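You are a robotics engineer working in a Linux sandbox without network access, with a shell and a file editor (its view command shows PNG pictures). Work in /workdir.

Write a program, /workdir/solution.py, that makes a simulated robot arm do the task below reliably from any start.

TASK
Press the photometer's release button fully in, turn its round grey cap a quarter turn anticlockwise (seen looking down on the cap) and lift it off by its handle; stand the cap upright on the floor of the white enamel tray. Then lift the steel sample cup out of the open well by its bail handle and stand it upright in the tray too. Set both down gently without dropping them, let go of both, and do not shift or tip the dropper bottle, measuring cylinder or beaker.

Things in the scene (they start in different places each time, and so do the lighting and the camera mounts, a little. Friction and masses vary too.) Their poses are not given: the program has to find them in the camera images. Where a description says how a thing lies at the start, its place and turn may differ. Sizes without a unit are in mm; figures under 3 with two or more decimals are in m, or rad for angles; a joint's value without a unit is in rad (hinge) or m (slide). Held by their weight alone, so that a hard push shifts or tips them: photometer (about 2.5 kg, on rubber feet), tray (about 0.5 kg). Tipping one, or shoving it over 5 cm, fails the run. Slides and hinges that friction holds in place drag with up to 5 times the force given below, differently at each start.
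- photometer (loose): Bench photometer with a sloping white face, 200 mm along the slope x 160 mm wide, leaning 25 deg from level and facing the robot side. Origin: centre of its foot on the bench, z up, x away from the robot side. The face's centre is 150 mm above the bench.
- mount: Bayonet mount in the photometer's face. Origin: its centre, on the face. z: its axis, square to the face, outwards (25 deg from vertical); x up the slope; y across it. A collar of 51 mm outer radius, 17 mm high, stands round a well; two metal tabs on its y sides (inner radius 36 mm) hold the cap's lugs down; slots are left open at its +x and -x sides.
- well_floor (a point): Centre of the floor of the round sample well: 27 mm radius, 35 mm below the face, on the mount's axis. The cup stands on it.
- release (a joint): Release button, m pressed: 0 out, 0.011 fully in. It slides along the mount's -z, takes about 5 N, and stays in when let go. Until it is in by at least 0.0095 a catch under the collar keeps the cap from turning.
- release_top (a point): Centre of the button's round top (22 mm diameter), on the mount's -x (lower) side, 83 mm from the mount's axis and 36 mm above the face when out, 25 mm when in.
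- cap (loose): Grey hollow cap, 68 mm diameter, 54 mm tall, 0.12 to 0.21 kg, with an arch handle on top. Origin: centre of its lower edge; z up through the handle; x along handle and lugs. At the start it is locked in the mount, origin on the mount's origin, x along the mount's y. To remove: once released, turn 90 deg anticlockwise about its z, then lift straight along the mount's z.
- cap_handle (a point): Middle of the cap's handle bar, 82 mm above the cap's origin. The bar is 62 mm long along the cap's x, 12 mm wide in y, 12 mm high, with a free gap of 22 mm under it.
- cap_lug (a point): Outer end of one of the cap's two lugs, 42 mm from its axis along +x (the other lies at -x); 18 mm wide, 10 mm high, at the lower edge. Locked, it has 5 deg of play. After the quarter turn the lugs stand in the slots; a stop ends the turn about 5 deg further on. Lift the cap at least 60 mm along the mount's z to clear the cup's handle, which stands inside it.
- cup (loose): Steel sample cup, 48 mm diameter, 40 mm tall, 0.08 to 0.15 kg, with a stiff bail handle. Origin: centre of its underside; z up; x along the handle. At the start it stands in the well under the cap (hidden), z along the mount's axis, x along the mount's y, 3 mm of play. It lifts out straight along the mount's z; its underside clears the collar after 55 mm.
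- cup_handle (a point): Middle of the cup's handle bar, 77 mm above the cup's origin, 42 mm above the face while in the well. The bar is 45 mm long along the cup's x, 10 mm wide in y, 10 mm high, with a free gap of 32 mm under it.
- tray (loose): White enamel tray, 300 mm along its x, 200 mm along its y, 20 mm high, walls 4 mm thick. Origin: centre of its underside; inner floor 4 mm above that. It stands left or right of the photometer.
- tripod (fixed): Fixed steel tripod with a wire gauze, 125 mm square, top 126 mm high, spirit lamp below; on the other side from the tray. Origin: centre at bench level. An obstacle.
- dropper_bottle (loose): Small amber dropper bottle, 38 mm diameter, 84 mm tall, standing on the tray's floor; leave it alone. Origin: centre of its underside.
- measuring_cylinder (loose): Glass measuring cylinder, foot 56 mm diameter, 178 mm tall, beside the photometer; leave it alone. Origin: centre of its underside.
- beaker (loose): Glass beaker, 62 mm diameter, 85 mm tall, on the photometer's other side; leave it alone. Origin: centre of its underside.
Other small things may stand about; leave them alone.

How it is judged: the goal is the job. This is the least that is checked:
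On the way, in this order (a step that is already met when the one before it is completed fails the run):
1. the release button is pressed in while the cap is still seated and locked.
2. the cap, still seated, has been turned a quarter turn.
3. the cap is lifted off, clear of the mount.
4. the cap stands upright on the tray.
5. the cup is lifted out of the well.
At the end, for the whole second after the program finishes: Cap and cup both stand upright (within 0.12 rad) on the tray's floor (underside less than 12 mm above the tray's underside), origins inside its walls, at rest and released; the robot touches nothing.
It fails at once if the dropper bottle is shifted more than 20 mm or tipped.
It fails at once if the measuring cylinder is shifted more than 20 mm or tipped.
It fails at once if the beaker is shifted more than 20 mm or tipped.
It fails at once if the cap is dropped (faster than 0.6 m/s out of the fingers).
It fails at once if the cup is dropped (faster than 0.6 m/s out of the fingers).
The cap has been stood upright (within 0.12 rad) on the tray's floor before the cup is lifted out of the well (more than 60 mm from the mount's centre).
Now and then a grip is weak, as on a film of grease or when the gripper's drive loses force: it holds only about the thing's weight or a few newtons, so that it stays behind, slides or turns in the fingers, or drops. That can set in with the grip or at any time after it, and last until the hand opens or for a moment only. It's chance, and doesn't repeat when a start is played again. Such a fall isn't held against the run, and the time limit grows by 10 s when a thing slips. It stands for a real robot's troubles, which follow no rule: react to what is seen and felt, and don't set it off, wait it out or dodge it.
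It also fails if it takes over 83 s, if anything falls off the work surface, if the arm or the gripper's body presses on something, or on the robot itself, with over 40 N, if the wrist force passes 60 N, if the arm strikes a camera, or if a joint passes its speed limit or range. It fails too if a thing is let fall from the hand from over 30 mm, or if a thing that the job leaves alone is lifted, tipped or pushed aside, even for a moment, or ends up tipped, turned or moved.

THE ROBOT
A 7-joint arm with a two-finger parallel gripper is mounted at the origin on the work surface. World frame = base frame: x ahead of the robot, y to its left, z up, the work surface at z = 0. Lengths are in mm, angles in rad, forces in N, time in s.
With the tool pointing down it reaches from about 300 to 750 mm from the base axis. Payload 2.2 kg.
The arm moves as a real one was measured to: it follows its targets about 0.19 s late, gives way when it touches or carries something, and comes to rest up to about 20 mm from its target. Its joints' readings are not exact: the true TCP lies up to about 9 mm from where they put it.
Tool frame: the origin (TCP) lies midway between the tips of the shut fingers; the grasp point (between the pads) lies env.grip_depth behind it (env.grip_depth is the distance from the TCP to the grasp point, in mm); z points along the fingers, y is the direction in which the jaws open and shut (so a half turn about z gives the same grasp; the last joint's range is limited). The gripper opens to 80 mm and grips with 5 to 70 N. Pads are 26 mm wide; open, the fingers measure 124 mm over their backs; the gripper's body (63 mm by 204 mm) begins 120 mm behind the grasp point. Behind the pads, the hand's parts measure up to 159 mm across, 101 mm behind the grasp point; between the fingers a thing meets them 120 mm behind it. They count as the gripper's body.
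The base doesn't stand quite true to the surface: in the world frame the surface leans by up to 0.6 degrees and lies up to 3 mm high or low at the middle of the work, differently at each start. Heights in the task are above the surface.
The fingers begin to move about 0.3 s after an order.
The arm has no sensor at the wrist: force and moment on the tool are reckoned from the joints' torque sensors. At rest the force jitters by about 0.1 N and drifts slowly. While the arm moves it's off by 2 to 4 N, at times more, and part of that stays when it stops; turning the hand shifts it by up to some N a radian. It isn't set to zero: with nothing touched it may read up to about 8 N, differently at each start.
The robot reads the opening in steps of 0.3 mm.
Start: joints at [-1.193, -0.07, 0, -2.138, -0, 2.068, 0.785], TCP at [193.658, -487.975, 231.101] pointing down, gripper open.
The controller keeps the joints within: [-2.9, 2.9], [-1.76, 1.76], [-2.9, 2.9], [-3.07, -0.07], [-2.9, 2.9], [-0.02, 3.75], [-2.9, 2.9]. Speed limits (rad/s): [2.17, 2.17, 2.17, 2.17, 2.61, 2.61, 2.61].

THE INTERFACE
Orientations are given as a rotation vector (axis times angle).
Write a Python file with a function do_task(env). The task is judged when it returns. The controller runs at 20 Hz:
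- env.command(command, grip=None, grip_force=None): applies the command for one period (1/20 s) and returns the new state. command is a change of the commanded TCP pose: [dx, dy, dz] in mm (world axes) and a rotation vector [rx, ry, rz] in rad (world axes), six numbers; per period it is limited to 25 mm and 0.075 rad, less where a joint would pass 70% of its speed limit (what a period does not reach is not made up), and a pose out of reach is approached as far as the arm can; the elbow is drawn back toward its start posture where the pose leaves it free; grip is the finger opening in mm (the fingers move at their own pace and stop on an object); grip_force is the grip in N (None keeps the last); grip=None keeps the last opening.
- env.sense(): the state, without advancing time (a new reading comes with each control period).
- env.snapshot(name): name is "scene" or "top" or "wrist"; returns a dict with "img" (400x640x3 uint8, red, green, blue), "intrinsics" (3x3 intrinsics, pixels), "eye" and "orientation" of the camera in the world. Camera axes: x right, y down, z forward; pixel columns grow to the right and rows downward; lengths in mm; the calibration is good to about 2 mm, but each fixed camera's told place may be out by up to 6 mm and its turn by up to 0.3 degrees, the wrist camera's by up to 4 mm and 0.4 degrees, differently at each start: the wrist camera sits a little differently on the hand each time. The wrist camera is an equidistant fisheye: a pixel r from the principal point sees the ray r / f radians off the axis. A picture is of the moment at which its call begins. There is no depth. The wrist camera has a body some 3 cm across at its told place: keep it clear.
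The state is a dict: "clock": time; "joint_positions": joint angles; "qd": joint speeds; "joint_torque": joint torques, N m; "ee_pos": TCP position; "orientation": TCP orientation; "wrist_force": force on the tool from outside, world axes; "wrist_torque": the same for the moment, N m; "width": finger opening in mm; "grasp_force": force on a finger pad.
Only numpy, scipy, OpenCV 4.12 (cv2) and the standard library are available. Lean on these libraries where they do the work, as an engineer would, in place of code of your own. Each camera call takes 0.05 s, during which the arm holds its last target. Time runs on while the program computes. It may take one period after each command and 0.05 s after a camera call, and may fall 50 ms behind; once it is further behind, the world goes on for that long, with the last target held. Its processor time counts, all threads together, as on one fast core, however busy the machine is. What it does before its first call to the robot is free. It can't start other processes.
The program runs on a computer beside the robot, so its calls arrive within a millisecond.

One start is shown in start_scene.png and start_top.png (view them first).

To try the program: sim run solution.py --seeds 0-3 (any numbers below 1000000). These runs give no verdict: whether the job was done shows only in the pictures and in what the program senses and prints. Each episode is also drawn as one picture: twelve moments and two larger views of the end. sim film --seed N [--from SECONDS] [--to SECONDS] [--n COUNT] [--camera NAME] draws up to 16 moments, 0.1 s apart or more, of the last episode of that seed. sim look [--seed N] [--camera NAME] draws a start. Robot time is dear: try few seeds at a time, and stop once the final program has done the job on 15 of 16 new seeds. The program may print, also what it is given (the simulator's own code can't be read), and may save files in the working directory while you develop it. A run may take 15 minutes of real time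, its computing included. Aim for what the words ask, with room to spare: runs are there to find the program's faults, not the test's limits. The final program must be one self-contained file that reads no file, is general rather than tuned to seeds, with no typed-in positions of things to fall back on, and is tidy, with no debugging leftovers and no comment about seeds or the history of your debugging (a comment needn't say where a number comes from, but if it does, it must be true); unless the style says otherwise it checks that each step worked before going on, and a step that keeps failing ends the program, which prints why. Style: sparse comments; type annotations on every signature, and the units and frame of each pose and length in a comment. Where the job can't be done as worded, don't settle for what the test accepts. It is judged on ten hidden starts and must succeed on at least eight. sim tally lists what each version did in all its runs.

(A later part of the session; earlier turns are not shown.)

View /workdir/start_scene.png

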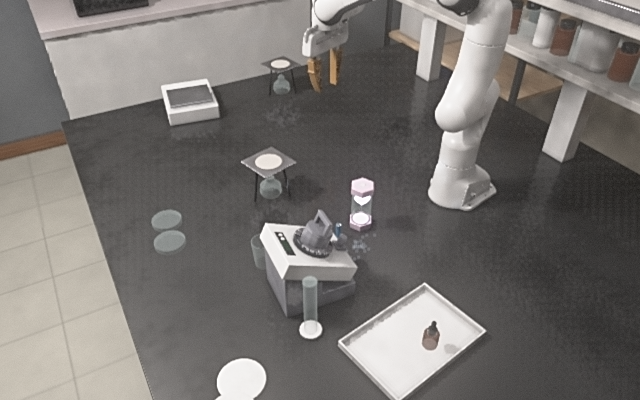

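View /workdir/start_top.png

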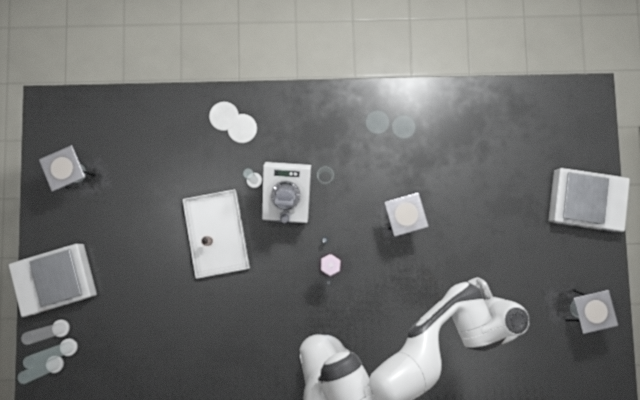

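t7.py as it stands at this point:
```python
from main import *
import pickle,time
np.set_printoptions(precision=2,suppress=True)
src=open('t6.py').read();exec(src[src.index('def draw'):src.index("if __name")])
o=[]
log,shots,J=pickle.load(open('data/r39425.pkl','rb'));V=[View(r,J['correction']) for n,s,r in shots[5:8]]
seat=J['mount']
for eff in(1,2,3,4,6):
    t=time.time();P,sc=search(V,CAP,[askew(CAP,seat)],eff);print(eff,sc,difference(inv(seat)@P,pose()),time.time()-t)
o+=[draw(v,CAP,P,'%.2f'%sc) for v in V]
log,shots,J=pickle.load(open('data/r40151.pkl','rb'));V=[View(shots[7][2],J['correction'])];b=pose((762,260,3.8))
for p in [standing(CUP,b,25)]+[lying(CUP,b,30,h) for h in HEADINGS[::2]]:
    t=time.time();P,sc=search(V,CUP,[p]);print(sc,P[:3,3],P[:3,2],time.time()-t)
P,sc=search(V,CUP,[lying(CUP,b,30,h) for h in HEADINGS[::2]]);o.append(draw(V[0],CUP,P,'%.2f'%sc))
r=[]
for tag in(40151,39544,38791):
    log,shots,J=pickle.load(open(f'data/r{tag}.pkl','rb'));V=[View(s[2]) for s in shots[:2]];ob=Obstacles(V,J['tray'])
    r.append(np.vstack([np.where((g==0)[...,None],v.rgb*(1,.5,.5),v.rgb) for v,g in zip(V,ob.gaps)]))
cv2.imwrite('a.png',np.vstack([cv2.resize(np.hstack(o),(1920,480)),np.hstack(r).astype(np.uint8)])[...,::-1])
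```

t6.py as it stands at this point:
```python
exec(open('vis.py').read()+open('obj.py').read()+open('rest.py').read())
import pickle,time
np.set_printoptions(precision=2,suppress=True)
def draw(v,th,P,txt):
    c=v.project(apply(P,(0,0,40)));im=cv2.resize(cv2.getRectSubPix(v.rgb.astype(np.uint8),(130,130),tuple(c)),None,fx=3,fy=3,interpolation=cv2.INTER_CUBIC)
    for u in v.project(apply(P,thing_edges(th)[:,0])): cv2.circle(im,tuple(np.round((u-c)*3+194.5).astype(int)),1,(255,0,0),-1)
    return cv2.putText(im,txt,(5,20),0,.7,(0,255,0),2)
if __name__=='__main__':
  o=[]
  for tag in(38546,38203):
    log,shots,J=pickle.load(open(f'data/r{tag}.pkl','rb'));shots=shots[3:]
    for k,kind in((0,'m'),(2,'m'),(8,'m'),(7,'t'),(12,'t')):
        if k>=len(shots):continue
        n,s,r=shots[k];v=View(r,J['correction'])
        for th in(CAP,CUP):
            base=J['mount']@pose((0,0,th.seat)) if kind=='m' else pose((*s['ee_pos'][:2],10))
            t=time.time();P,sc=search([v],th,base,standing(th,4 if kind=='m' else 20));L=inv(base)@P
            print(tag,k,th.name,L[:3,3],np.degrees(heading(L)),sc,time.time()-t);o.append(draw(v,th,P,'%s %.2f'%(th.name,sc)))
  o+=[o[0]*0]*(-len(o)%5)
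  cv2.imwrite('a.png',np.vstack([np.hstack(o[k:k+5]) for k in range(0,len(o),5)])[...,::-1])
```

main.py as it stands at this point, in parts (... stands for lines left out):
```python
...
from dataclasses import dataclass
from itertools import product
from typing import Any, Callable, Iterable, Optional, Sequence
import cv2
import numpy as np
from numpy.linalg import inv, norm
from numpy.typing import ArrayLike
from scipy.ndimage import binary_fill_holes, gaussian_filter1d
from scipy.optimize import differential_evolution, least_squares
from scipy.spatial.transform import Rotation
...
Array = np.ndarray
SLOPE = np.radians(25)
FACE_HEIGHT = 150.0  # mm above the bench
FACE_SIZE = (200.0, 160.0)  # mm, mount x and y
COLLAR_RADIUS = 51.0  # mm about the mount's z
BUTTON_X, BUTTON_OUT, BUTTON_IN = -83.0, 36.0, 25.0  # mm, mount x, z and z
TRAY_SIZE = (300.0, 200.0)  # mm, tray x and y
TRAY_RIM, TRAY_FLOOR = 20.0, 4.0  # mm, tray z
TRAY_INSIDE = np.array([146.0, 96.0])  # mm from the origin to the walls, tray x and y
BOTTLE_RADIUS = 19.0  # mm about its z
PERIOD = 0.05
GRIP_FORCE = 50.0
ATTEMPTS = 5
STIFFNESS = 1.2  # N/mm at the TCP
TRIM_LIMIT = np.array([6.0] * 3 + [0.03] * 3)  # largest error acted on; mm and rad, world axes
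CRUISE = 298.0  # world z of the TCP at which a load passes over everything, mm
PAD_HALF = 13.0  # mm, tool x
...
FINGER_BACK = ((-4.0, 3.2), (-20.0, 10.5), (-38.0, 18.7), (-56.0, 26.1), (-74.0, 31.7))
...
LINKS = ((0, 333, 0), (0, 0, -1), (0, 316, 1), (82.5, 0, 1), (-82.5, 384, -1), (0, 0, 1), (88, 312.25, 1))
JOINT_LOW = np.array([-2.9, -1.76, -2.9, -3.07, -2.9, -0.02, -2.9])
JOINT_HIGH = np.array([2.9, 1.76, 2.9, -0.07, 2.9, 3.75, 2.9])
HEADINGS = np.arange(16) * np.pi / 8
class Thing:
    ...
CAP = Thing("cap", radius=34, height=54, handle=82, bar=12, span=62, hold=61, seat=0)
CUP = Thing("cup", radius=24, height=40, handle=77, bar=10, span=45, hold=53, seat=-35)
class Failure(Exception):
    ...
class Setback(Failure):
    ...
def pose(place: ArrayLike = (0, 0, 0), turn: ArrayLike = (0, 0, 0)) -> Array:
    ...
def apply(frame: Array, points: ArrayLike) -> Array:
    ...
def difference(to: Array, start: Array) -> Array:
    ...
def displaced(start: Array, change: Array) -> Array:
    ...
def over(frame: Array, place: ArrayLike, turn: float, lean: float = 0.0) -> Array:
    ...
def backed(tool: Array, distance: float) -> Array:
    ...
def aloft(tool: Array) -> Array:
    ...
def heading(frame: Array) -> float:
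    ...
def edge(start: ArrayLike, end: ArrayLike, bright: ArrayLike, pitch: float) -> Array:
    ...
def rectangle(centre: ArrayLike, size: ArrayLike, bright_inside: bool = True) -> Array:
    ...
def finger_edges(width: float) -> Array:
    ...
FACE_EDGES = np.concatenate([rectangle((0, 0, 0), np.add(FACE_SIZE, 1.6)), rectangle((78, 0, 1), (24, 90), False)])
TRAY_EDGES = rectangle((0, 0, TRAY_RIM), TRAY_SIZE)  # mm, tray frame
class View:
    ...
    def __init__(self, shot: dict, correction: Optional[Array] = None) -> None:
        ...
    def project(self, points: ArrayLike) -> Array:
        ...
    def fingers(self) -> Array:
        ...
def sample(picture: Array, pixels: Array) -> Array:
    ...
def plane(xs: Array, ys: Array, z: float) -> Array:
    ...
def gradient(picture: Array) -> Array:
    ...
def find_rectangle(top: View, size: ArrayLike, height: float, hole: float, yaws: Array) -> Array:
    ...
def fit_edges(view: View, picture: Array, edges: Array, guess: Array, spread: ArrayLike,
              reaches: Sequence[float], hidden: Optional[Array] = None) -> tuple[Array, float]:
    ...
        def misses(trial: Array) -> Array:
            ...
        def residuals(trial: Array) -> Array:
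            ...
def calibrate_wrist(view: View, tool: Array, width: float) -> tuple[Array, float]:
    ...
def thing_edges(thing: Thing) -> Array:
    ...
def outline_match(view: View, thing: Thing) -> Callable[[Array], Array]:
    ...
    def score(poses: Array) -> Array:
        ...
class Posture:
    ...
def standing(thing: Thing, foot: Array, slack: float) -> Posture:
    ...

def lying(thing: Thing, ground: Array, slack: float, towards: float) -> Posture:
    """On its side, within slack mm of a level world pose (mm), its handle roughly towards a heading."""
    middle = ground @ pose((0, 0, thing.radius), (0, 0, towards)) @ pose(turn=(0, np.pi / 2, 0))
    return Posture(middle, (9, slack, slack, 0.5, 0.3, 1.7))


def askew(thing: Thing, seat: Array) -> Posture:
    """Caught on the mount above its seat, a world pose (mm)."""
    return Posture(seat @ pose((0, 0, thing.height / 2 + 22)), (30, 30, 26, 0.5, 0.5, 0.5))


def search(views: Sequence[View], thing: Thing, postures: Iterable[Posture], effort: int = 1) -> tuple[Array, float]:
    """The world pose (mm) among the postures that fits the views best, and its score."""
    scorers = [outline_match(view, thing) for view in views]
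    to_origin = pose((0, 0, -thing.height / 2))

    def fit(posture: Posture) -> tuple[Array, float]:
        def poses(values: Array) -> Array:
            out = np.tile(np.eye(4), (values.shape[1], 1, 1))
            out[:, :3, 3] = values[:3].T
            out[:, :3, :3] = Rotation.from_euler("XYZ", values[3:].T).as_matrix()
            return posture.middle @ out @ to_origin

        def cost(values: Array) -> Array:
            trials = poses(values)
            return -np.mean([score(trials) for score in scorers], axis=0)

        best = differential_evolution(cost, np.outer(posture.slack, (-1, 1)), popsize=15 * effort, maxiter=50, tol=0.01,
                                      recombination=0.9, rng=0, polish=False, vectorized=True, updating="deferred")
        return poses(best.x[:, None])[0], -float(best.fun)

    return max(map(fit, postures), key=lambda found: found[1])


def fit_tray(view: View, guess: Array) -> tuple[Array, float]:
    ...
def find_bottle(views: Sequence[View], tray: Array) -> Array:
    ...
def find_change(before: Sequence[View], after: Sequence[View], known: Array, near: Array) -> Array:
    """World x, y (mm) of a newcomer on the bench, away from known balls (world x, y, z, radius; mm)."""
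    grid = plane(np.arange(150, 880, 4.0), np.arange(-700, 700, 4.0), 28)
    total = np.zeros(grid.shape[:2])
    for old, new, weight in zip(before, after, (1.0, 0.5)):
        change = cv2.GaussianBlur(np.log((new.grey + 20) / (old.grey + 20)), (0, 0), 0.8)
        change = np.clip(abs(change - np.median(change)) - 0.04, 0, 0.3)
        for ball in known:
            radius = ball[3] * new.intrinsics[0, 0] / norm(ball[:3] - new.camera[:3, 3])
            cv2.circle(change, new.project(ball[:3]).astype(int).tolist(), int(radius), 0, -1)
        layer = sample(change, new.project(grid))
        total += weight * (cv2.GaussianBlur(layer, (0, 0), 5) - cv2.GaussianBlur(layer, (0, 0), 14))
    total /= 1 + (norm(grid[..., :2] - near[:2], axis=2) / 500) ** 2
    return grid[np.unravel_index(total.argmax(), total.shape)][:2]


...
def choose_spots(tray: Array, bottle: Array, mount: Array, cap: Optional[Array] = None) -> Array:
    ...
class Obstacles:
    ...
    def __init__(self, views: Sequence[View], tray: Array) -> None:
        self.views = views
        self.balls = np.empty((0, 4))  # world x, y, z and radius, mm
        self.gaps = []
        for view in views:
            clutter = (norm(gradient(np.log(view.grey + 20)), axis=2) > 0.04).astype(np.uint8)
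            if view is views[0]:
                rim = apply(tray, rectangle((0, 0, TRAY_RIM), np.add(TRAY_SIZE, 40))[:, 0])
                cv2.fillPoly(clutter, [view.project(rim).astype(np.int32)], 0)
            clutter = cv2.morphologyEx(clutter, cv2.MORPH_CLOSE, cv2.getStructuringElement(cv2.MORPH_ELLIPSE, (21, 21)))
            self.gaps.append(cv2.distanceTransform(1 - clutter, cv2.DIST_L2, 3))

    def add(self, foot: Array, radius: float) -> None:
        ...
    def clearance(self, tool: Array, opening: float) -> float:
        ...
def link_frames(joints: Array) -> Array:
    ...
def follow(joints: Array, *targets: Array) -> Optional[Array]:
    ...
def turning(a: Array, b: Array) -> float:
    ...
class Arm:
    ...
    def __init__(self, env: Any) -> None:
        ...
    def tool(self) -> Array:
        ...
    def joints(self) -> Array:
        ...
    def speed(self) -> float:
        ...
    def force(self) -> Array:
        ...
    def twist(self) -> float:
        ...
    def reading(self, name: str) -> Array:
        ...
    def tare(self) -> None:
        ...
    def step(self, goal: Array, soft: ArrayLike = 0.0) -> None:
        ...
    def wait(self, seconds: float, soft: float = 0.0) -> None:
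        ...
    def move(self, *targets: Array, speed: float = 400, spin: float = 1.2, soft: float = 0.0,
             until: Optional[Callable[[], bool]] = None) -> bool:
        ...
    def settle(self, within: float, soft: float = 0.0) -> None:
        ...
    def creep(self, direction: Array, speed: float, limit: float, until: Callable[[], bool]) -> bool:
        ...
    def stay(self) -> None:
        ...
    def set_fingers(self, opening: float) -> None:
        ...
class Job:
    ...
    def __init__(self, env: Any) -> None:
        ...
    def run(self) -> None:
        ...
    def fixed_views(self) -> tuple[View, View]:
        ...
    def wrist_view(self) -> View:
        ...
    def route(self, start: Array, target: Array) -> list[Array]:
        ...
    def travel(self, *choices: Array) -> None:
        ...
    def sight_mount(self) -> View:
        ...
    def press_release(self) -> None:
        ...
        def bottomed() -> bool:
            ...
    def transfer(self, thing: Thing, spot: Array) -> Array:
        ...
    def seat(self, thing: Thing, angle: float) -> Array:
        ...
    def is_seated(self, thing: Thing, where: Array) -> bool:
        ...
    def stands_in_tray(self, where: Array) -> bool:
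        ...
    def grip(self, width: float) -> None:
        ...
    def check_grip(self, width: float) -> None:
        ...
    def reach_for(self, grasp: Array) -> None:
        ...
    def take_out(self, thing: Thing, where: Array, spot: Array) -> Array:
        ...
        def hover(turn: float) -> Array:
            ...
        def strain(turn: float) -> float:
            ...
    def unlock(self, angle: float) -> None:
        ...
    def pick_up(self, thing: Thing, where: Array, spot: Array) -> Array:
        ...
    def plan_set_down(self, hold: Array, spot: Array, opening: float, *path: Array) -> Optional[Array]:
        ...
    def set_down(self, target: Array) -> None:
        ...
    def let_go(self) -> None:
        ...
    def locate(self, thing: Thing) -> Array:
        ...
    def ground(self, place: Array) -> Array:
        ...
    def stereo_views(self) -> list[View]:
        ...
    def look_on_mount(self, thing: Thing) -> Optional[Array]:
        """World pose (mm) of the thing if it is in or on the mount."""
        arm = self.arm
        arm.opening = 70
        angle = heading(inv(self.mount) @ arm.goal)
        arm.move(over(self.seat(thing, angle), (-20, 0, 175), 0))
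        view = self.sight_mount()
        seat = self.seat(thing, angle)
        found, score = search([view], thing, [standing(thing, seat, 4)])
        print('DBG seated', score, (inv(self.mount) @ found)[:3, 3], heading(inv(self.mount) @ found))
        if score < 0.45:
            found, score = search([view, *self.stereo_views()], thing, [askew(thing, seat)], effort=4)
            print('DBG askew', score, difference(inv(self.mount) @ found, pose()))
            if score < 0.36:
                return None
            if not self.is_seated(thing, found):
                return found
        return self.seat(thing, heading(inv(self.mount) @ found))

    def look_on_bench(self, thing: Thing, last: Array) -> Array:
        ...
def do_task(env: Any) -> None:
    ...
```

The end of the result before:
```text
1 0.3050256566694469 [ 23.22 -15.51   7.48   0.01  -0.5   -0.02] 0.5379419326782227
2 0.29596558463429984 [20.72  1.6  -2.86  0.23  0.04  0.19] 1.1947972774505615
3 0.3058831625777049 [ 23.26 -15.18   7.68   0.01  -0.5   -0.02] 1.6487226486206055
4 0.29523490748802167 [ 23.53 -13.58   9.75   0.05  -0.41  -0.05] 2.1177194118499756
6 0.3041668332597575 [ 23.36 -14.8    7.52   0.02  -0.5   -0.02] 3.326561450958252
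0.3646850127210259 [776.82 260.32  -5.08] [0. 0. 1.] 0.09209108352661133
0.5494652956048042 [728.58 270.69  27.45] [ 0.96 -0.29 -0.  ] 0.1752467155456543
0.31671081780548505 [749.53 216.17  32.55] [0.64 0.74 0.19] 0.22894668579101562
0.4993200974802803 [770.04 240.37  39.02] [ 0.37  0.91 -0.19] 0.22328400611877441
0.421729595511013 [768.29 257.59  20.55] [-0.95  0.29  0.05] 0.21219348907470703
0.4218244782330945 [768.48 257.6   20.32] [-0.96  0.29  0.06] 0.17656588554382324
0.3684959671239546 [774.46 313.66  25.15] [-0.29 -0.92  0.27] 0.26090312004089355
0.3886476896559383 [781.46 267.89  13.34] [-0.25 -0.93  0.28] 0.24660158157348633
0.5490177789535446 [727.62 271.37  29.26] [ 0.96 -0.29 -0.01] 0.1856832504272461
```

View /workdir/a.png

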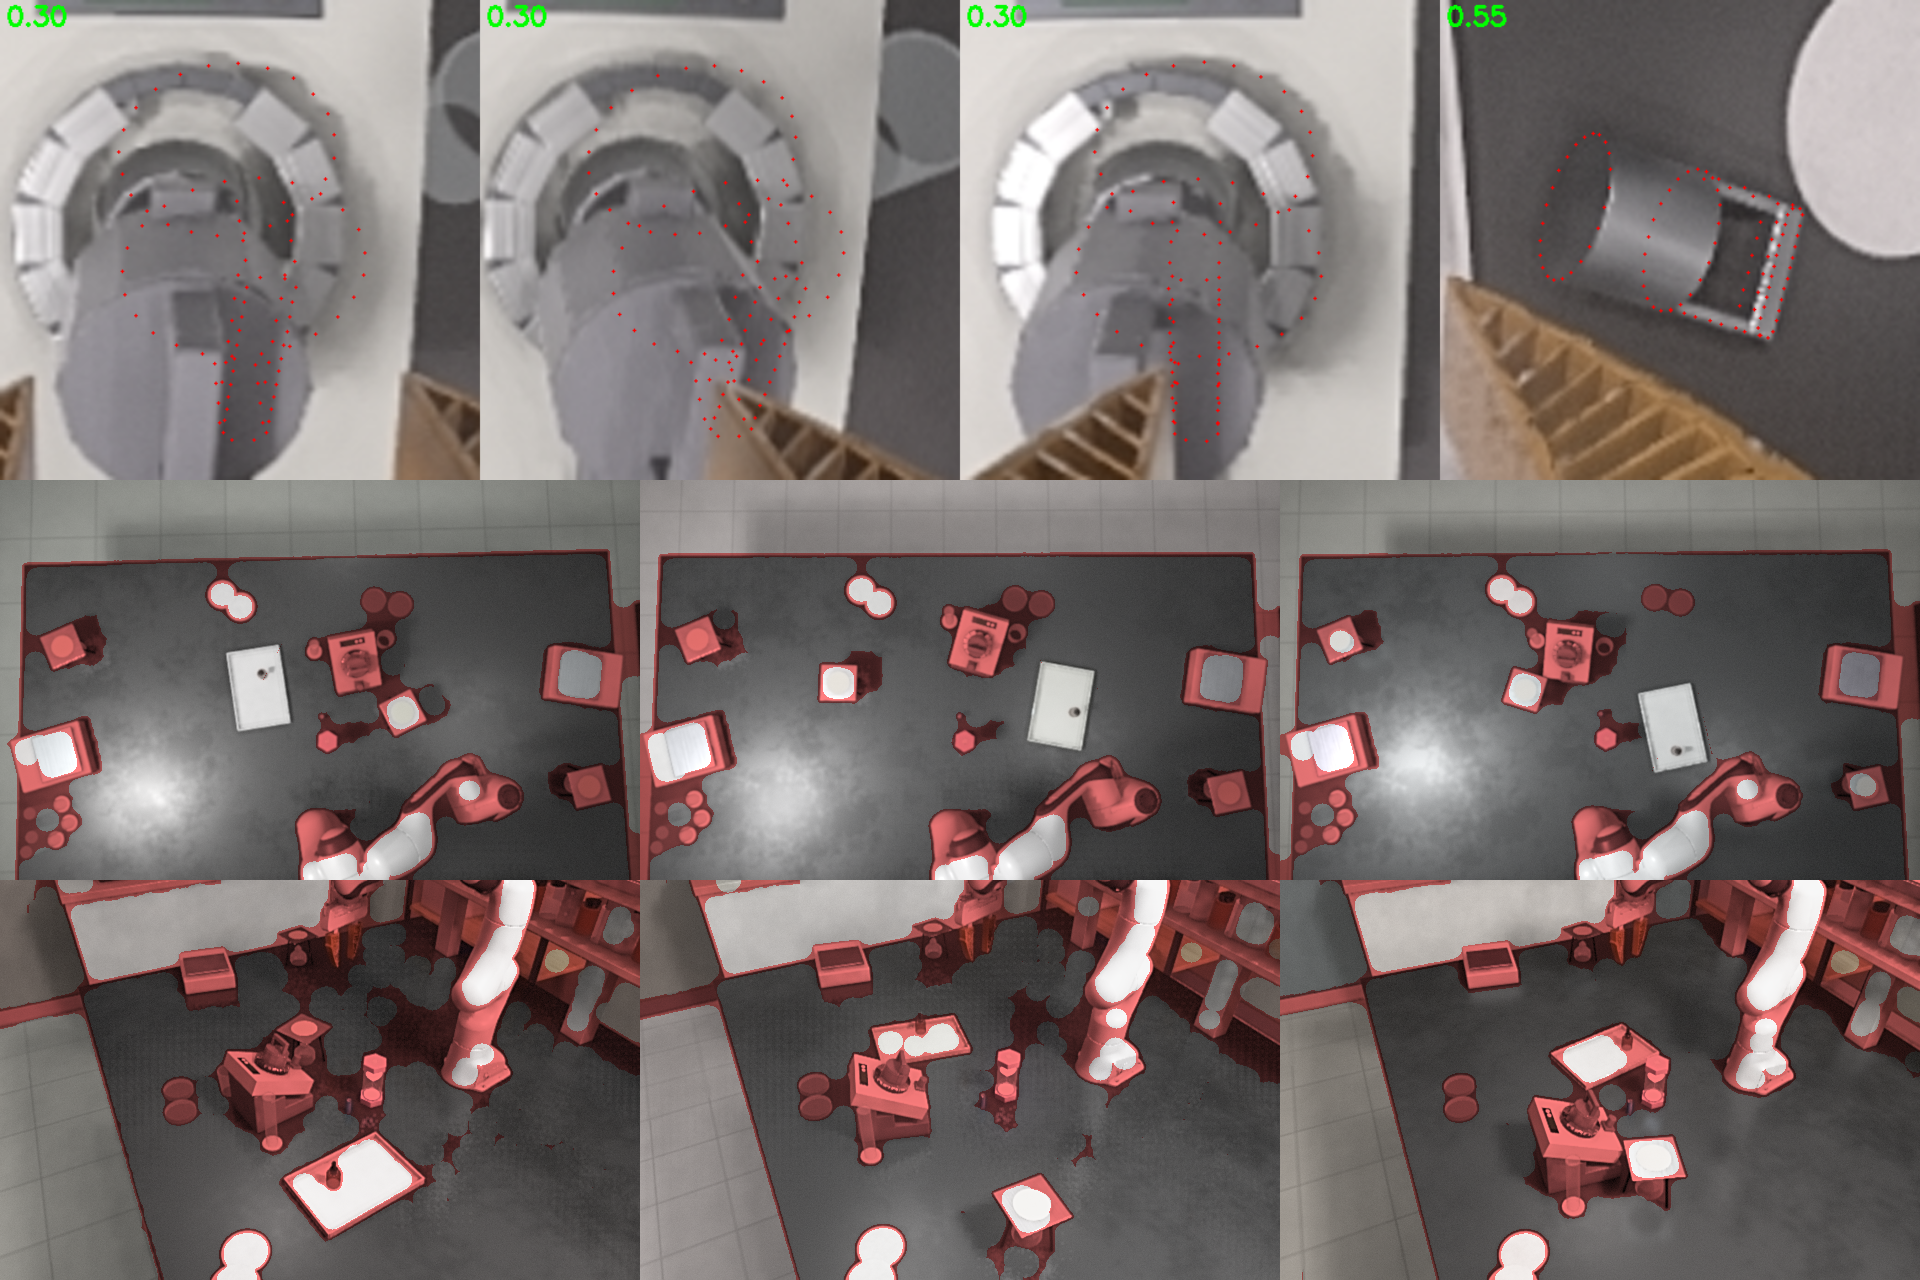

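```bash
cd /workdir; cat > t8.py <<'E'
from main import *
import pickle,time
np.set_printoptions(precision=2,suppress=True,linewidth=200)
src=open('t6.py').read();exec(src[src.index('def draw'):src.index("if __name")])
log,shots,J=pickle.load(open('data/r39425.pkl','rb'));V=[View(r,J['correction']) for n,s,r in shots[5:8]]
seat=J['mount']
P,sc=search(V,CAP,[Posture(seat@pose((-33,0,44)),(15,6,14,.15,.4,.15))],3);print(sc,difference(inv(seat)@P,pose()),[outline_match(v,CAP)(P[None]) for v in V])
cv2.imwrite('a.png',np.hstack([draw(v,CAP,P,'%.2f'%sc) for v in V])[...,::-1])
log,shots,J=pickle.load(open('data/r40151.pkl','rb'));V=[View(s[2]) for s in shots[:2]];ob=Obstacles(V,J['tray'])
ob.add(apply(J['tray'],np.r_[J['bottle'],4]),19);sp=choose_spots(J['tray'],J['bottle'],J['mount']);print(J['bottle'],apply(inv(J['tray']),sp),sp)
print(np.array([ob.clearance(over(pose(sp[1]),(0,0,53),h),40) for h in HEADINGS]))
print([(g==0)[170:250,230:290].sum() for g in ob.gaps])
E
python3 t8.py
```

View /workdir/a.png

```text
0.39333990104799854 [-24.18  -0.19  18.82  -0.03  -0.14  -0.04] [array([0.53]), array([0.38]), array([0.27])]
[ 51. -27.] [[-70.  20.   4.]
 [100.  50.   4.]] [[473.98 241.82   7.78]
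 [639.61 290.49   7.79]]
[21.26 41.96 27.26 12.79 12.23 24.86 17.86 14.19 31.76 26.88 20.79 12.79 12.23 24.86 17.86 14.19]
[np.int64(6), np.int64(4750)]
```

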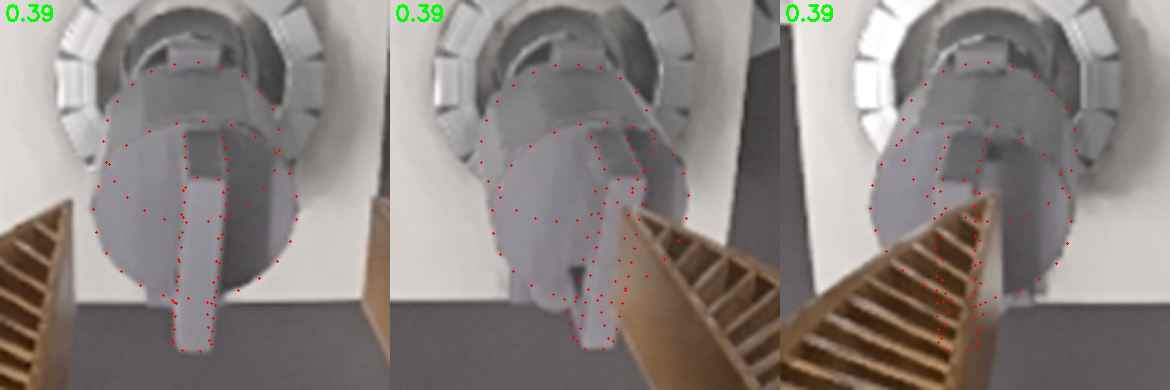

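```bash
cd /workdir; python3 - <<'E'
s=open('main.py').read()
a=s.index("def askew(");b=s.index("def search(")
s=s[:a]+'''def askew(thing: Thing, mount: Array, angle: float) -> list[Posture]:
    """Caught on the mount (world pose, mm), above its seat or down the slope from it."""
    return [Posture(mount @ pose((x, 0, thing.seat + thing.height / 2 + z), (0, 0, angle)), (12, 12, 15, 0.4, 0.4, 0.3))
            for x, z in product((0, -18, -36), (12, 36))]


'''+s[b:]
s=s.replace("search([view, *self.stereo_views()], thing, [askew(thing, seat)], effort=4)","search(self.stereo_views(), thing, askew(thing, self.mount, angle))")
s=s.replace("        seat = self.seat(thing, angle)\n","").replace("[standing(thing, seat, 4)]","[standing(thing, self.seat(thing, angle), 4)]")
s=s.replace(", effort: int = 1","").replace("15 * effort","15")
s=s.replace("(-20, 0, 175)","(-30, 0, 175)")
s=s.replace("np.add(TRAY_SIZE, 40)","np.add(TRAY_SIZE, 56)")
s=s.replace("self.gaps.append(cv2.distanceTransform(1 - clutter, cv2.DIST_L2, 3))","self.gaps.append(cv2.distanceTransform(np.uint8(~binary_fill_holes(clutter)), cv2.DIST_L2, 3))")
s=s.replace("(21, 21)","(11, 11)").replace("axis=2) > 0.04)","axis=2) > 0.05)")
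s=s.replace('''    total /= 1 + (norm''','''    if total.max() < 0.01:
        raise Failure("what fell is nowhere to be seen on the bench")
    total /= 1 + (norm''')
s=s.replace("if score < 0.45:","if score < 0.42:").replace("if score < 0.36:","if score < 0.38:")
open('main.py','w').write(s)
E
cat > t8.py <<'E'
from main import *
import pickle,time
np.set_printoptions(precision=2,suppress=True,linewidth=200)
log,shots,J=pickle.load(open('data/r39425.pkl','rb'));V=[View(r,J['correction']) for n,s,r in shots[5:7]]
for p in askew(CAP,J['mount'],0):
    t=time.time();P,sc=search(V,CAP,[p]);print(sc,difference(inv(J['mount'])@P,pose()),time.time()-t)
E
python3 t8.py
(cat main.py harness.py fault.py; echo "PLAN={39425:(12,'lift',30),41652:(12,'far',120),42814:(10,'low',190),37669:(10,'lift',25)}") > dev.py; sim run dev.py --seeds 1,8,10,11 | grep -v "DBG \(mount\|press\|turn\|0\.\)"
```

```text
0.2908207526656009 [ 14.59 -11.03  14.95   0.02  -0.16  -0.01] 0.450244665145874
0.2994103295032422 [ 21.74 -12.99  33.11  -0.05  -0.39   0.06] 0.4368019104003906
0.46197855148253164 [-24.96   2.4   19.78   0.01  -0.12  -0.02] 0.2529480457305908
0.4597767558472008 [-23.32  -0.84  21.34  -0.04  -0.14  -0.03] 0.28314781188964844
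0.4608828402615093 [-24.74   2.58  19.37   0.01  -0.12  -0.03] 0.220048189163208
0.46085306019923045 [-23.5   -0.84  21.32  -0.04  -0.14  -0.03] 0.2929267883300781
seed 1: ran (42.03 s, 2.13 s of it while the program computed)
  peaks (forces smoothed over 0.04 s; joint_speed as a share of its limit): {'wrist_N': 20.66, 'joint_speed': 0.58}
  printed:
    DBG room 75.88104506642983 0.45070192383747115
    DBG grip 15.975 9.423 49.99990493059158 [-2.671  1.219 -1.625] [-0.823 -0.62  60.311]
    DBG grip 18.725 7.329000000000001 50.00086694955826 [0.791 4.46  0.771] [-0.582  0.276 60.25 ]
    INJECT (12, 'lift', 30) 19.275
    The cap: it slipped out of the fingers.
    DBG 20.075 [630.39   33.313 280.909]
    DBG seated 0.3206633636783461 [-4.942  3.666 -9.84 ] 0.16726291619132713
    DBG askew 0.45083503952602333 [-23.75    0.962  19.283   0.001  -0.134   0.094]
    DBG clear 8.643241815574266
    DBG clear 8.643241815574266
    DBG room 83.39395519761969 0.5681319686529741
    DBG grip 32.3083 7.678000000000001 49.99908685684204 [-3.887 -0.63   0.925] [-31.228  -0.05   82.211]
    DBG down True 38.4583 [-0.594 -1.246  3.19   0.001 -0.    -0.   ] [ 2.393 -0.761  7.361] 50.00062197446823
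    DBG stand 0.603851336283538 [ 71.934 -21.095   5.854]
    The cap stands in the tray.
    Stopped: the arm cannot reach where it has to go.
    tag 39425
seed 8: ran (26.23 s, 0.48 s of it while the program computed)
  peaks (forces smoothed over 0.04 s; joint_speed as a share of its limit): {'wrist_N': 26.01, 'joint_speed': 0.44}
  printed:
    DBG 1.0 0.9414893617021277 0.79 [561.084  23.979 150.003] 0.16531049607646742 [ 558.988 -287.209    0.004] [30. 45.]
    DBG room 39.762243607797586 0.4708865333101728
    DBG grip 14.7583 9.423 49.99987542629242 [-0.284 -2.052  1.046] [-1.736  0.101 60.781]
    DBG grip 17.5083 9.423 50.00150352716446 [ 2.124 -2.064  3.487] [ 0.676 -0.819 60.865]
    INJECT (12, 'far', 120) 19.6083
    The cap: it slipped out of the fingers.
    DBG 20.4083 [ 486.93  -292.225  283.266]
    DBG change [ 526.    -696.       3.546]
    Stopped: the arm cannot reach where it has to go.
    tag 41652
seed 10: ran (58.56 s, 3.01 s of it while the program computed)
  peaks (forces smoothed over 0.04 s; joint_speed as a share of its limit): {'wrist_N': 22.25, 'joint_speed': 0.48}
  printed:
    DBG room 118.62342473263915 0.47498239453667157
    DBG grip 14.5917 9.423 49.99993443489075 [-0.435 -0.23   0.061] [-1.127 -0.064 60.423]
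    DBG grip 17.3417 9.423 50.00102072954178 [ 0.899  2.486 -1.701] [ 0.066  1.201 61.038]
    DBG down True 24.2417 [-0.568 -0.385  0.305  0.    -0.006 -0.015] [-1.366 -0.816  7.521] 49.99996483325958
    DBG stand 0.5764793101129404 [-78.555 -28.551   5.145]
    The cap stands in the tray.
    DBG room 40.804972880373036 0.47574163099984107
    DBG grip 33.4917 7.329000000000001 49.99996393918991 [-3.481 -0.243  1.946] [-1.778  0.269 16.736]
    INJECT (10, 'low', 190) 37.3417
    The cup: it slipped out of the fingers.
    DBG 38.1417 [542.414 433.505  98.901]
    DBG stand 0.10402050613905231 [26.44  16.917 -4.496]
    DBG change [566.    360.      9.688]
    DBG bench 57.2583 0.43207613851550175 [572.595 300.495  25.162] [-0.366  0.93  -0.023]
    DBG clear -15.727382116778632
    Stopped: the cup has fallen where the hand cannot take it safely.
    tag 42814
seed 11: ran (44.93 s, 0.48 s of it while the program computed)
  peaks (forces smoothed over 0.04 s; joint_speed as a share of its limit): {'wrist_N': 29.77, 'joint_speed': 0.47}
  printed:
    DBG room -11.063244167762718 0.9982571778306635
    DBG grip 15.725 9.423 49.99879717826843 [ 0.235  0.497 -0.33 ] [-1.263  0.218 60.483]
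    DBG grip 18.475 9.423 50.001457035541534 [-2.603 -0.1   -1.119] [-0.6    1.079 60.92 ]
    DBG down True 25.525 [ 2.3   -0.736 -2.887 -0.003 -0.009  0.006] [-0.019  0.476  7.871] 50.00069797039032
    DBG stand 0.5405438572574194 [-78.531 -32.07   -1.56 ]
    The cap stands in the tray.
    DBG room -0.27436137921931447 0.4546738761451681
    DBG grip 34.8333 7.329000000000001 49.99990940093994 [-1.251  1.441 -0.193] [-1.732 -0.382 16.282]
    INJECT (10, 'lift', 25) 35.3333
    DBG down True 41.1333 [-1.351  0.878 10.962 -0.002 -0.005  0.016] [0.467 1.381 7.334] 49.99972265213728
    DBG stand 0.5325678184781454 [ 75.436 -33.351  -5.982]
    The cup stands in the tray.
    tag 37669
seed 1 drawn, picture: /workdir/pics/film_28_1.png
seed 8 drawn, picture: /workdir/pics/film_28_8.png
seed 10 drawn, picture: /workdir/pics/film_28_10.png
seed 11 drawn, picture: /workdir/pics/film_28_11.png
4 run
```

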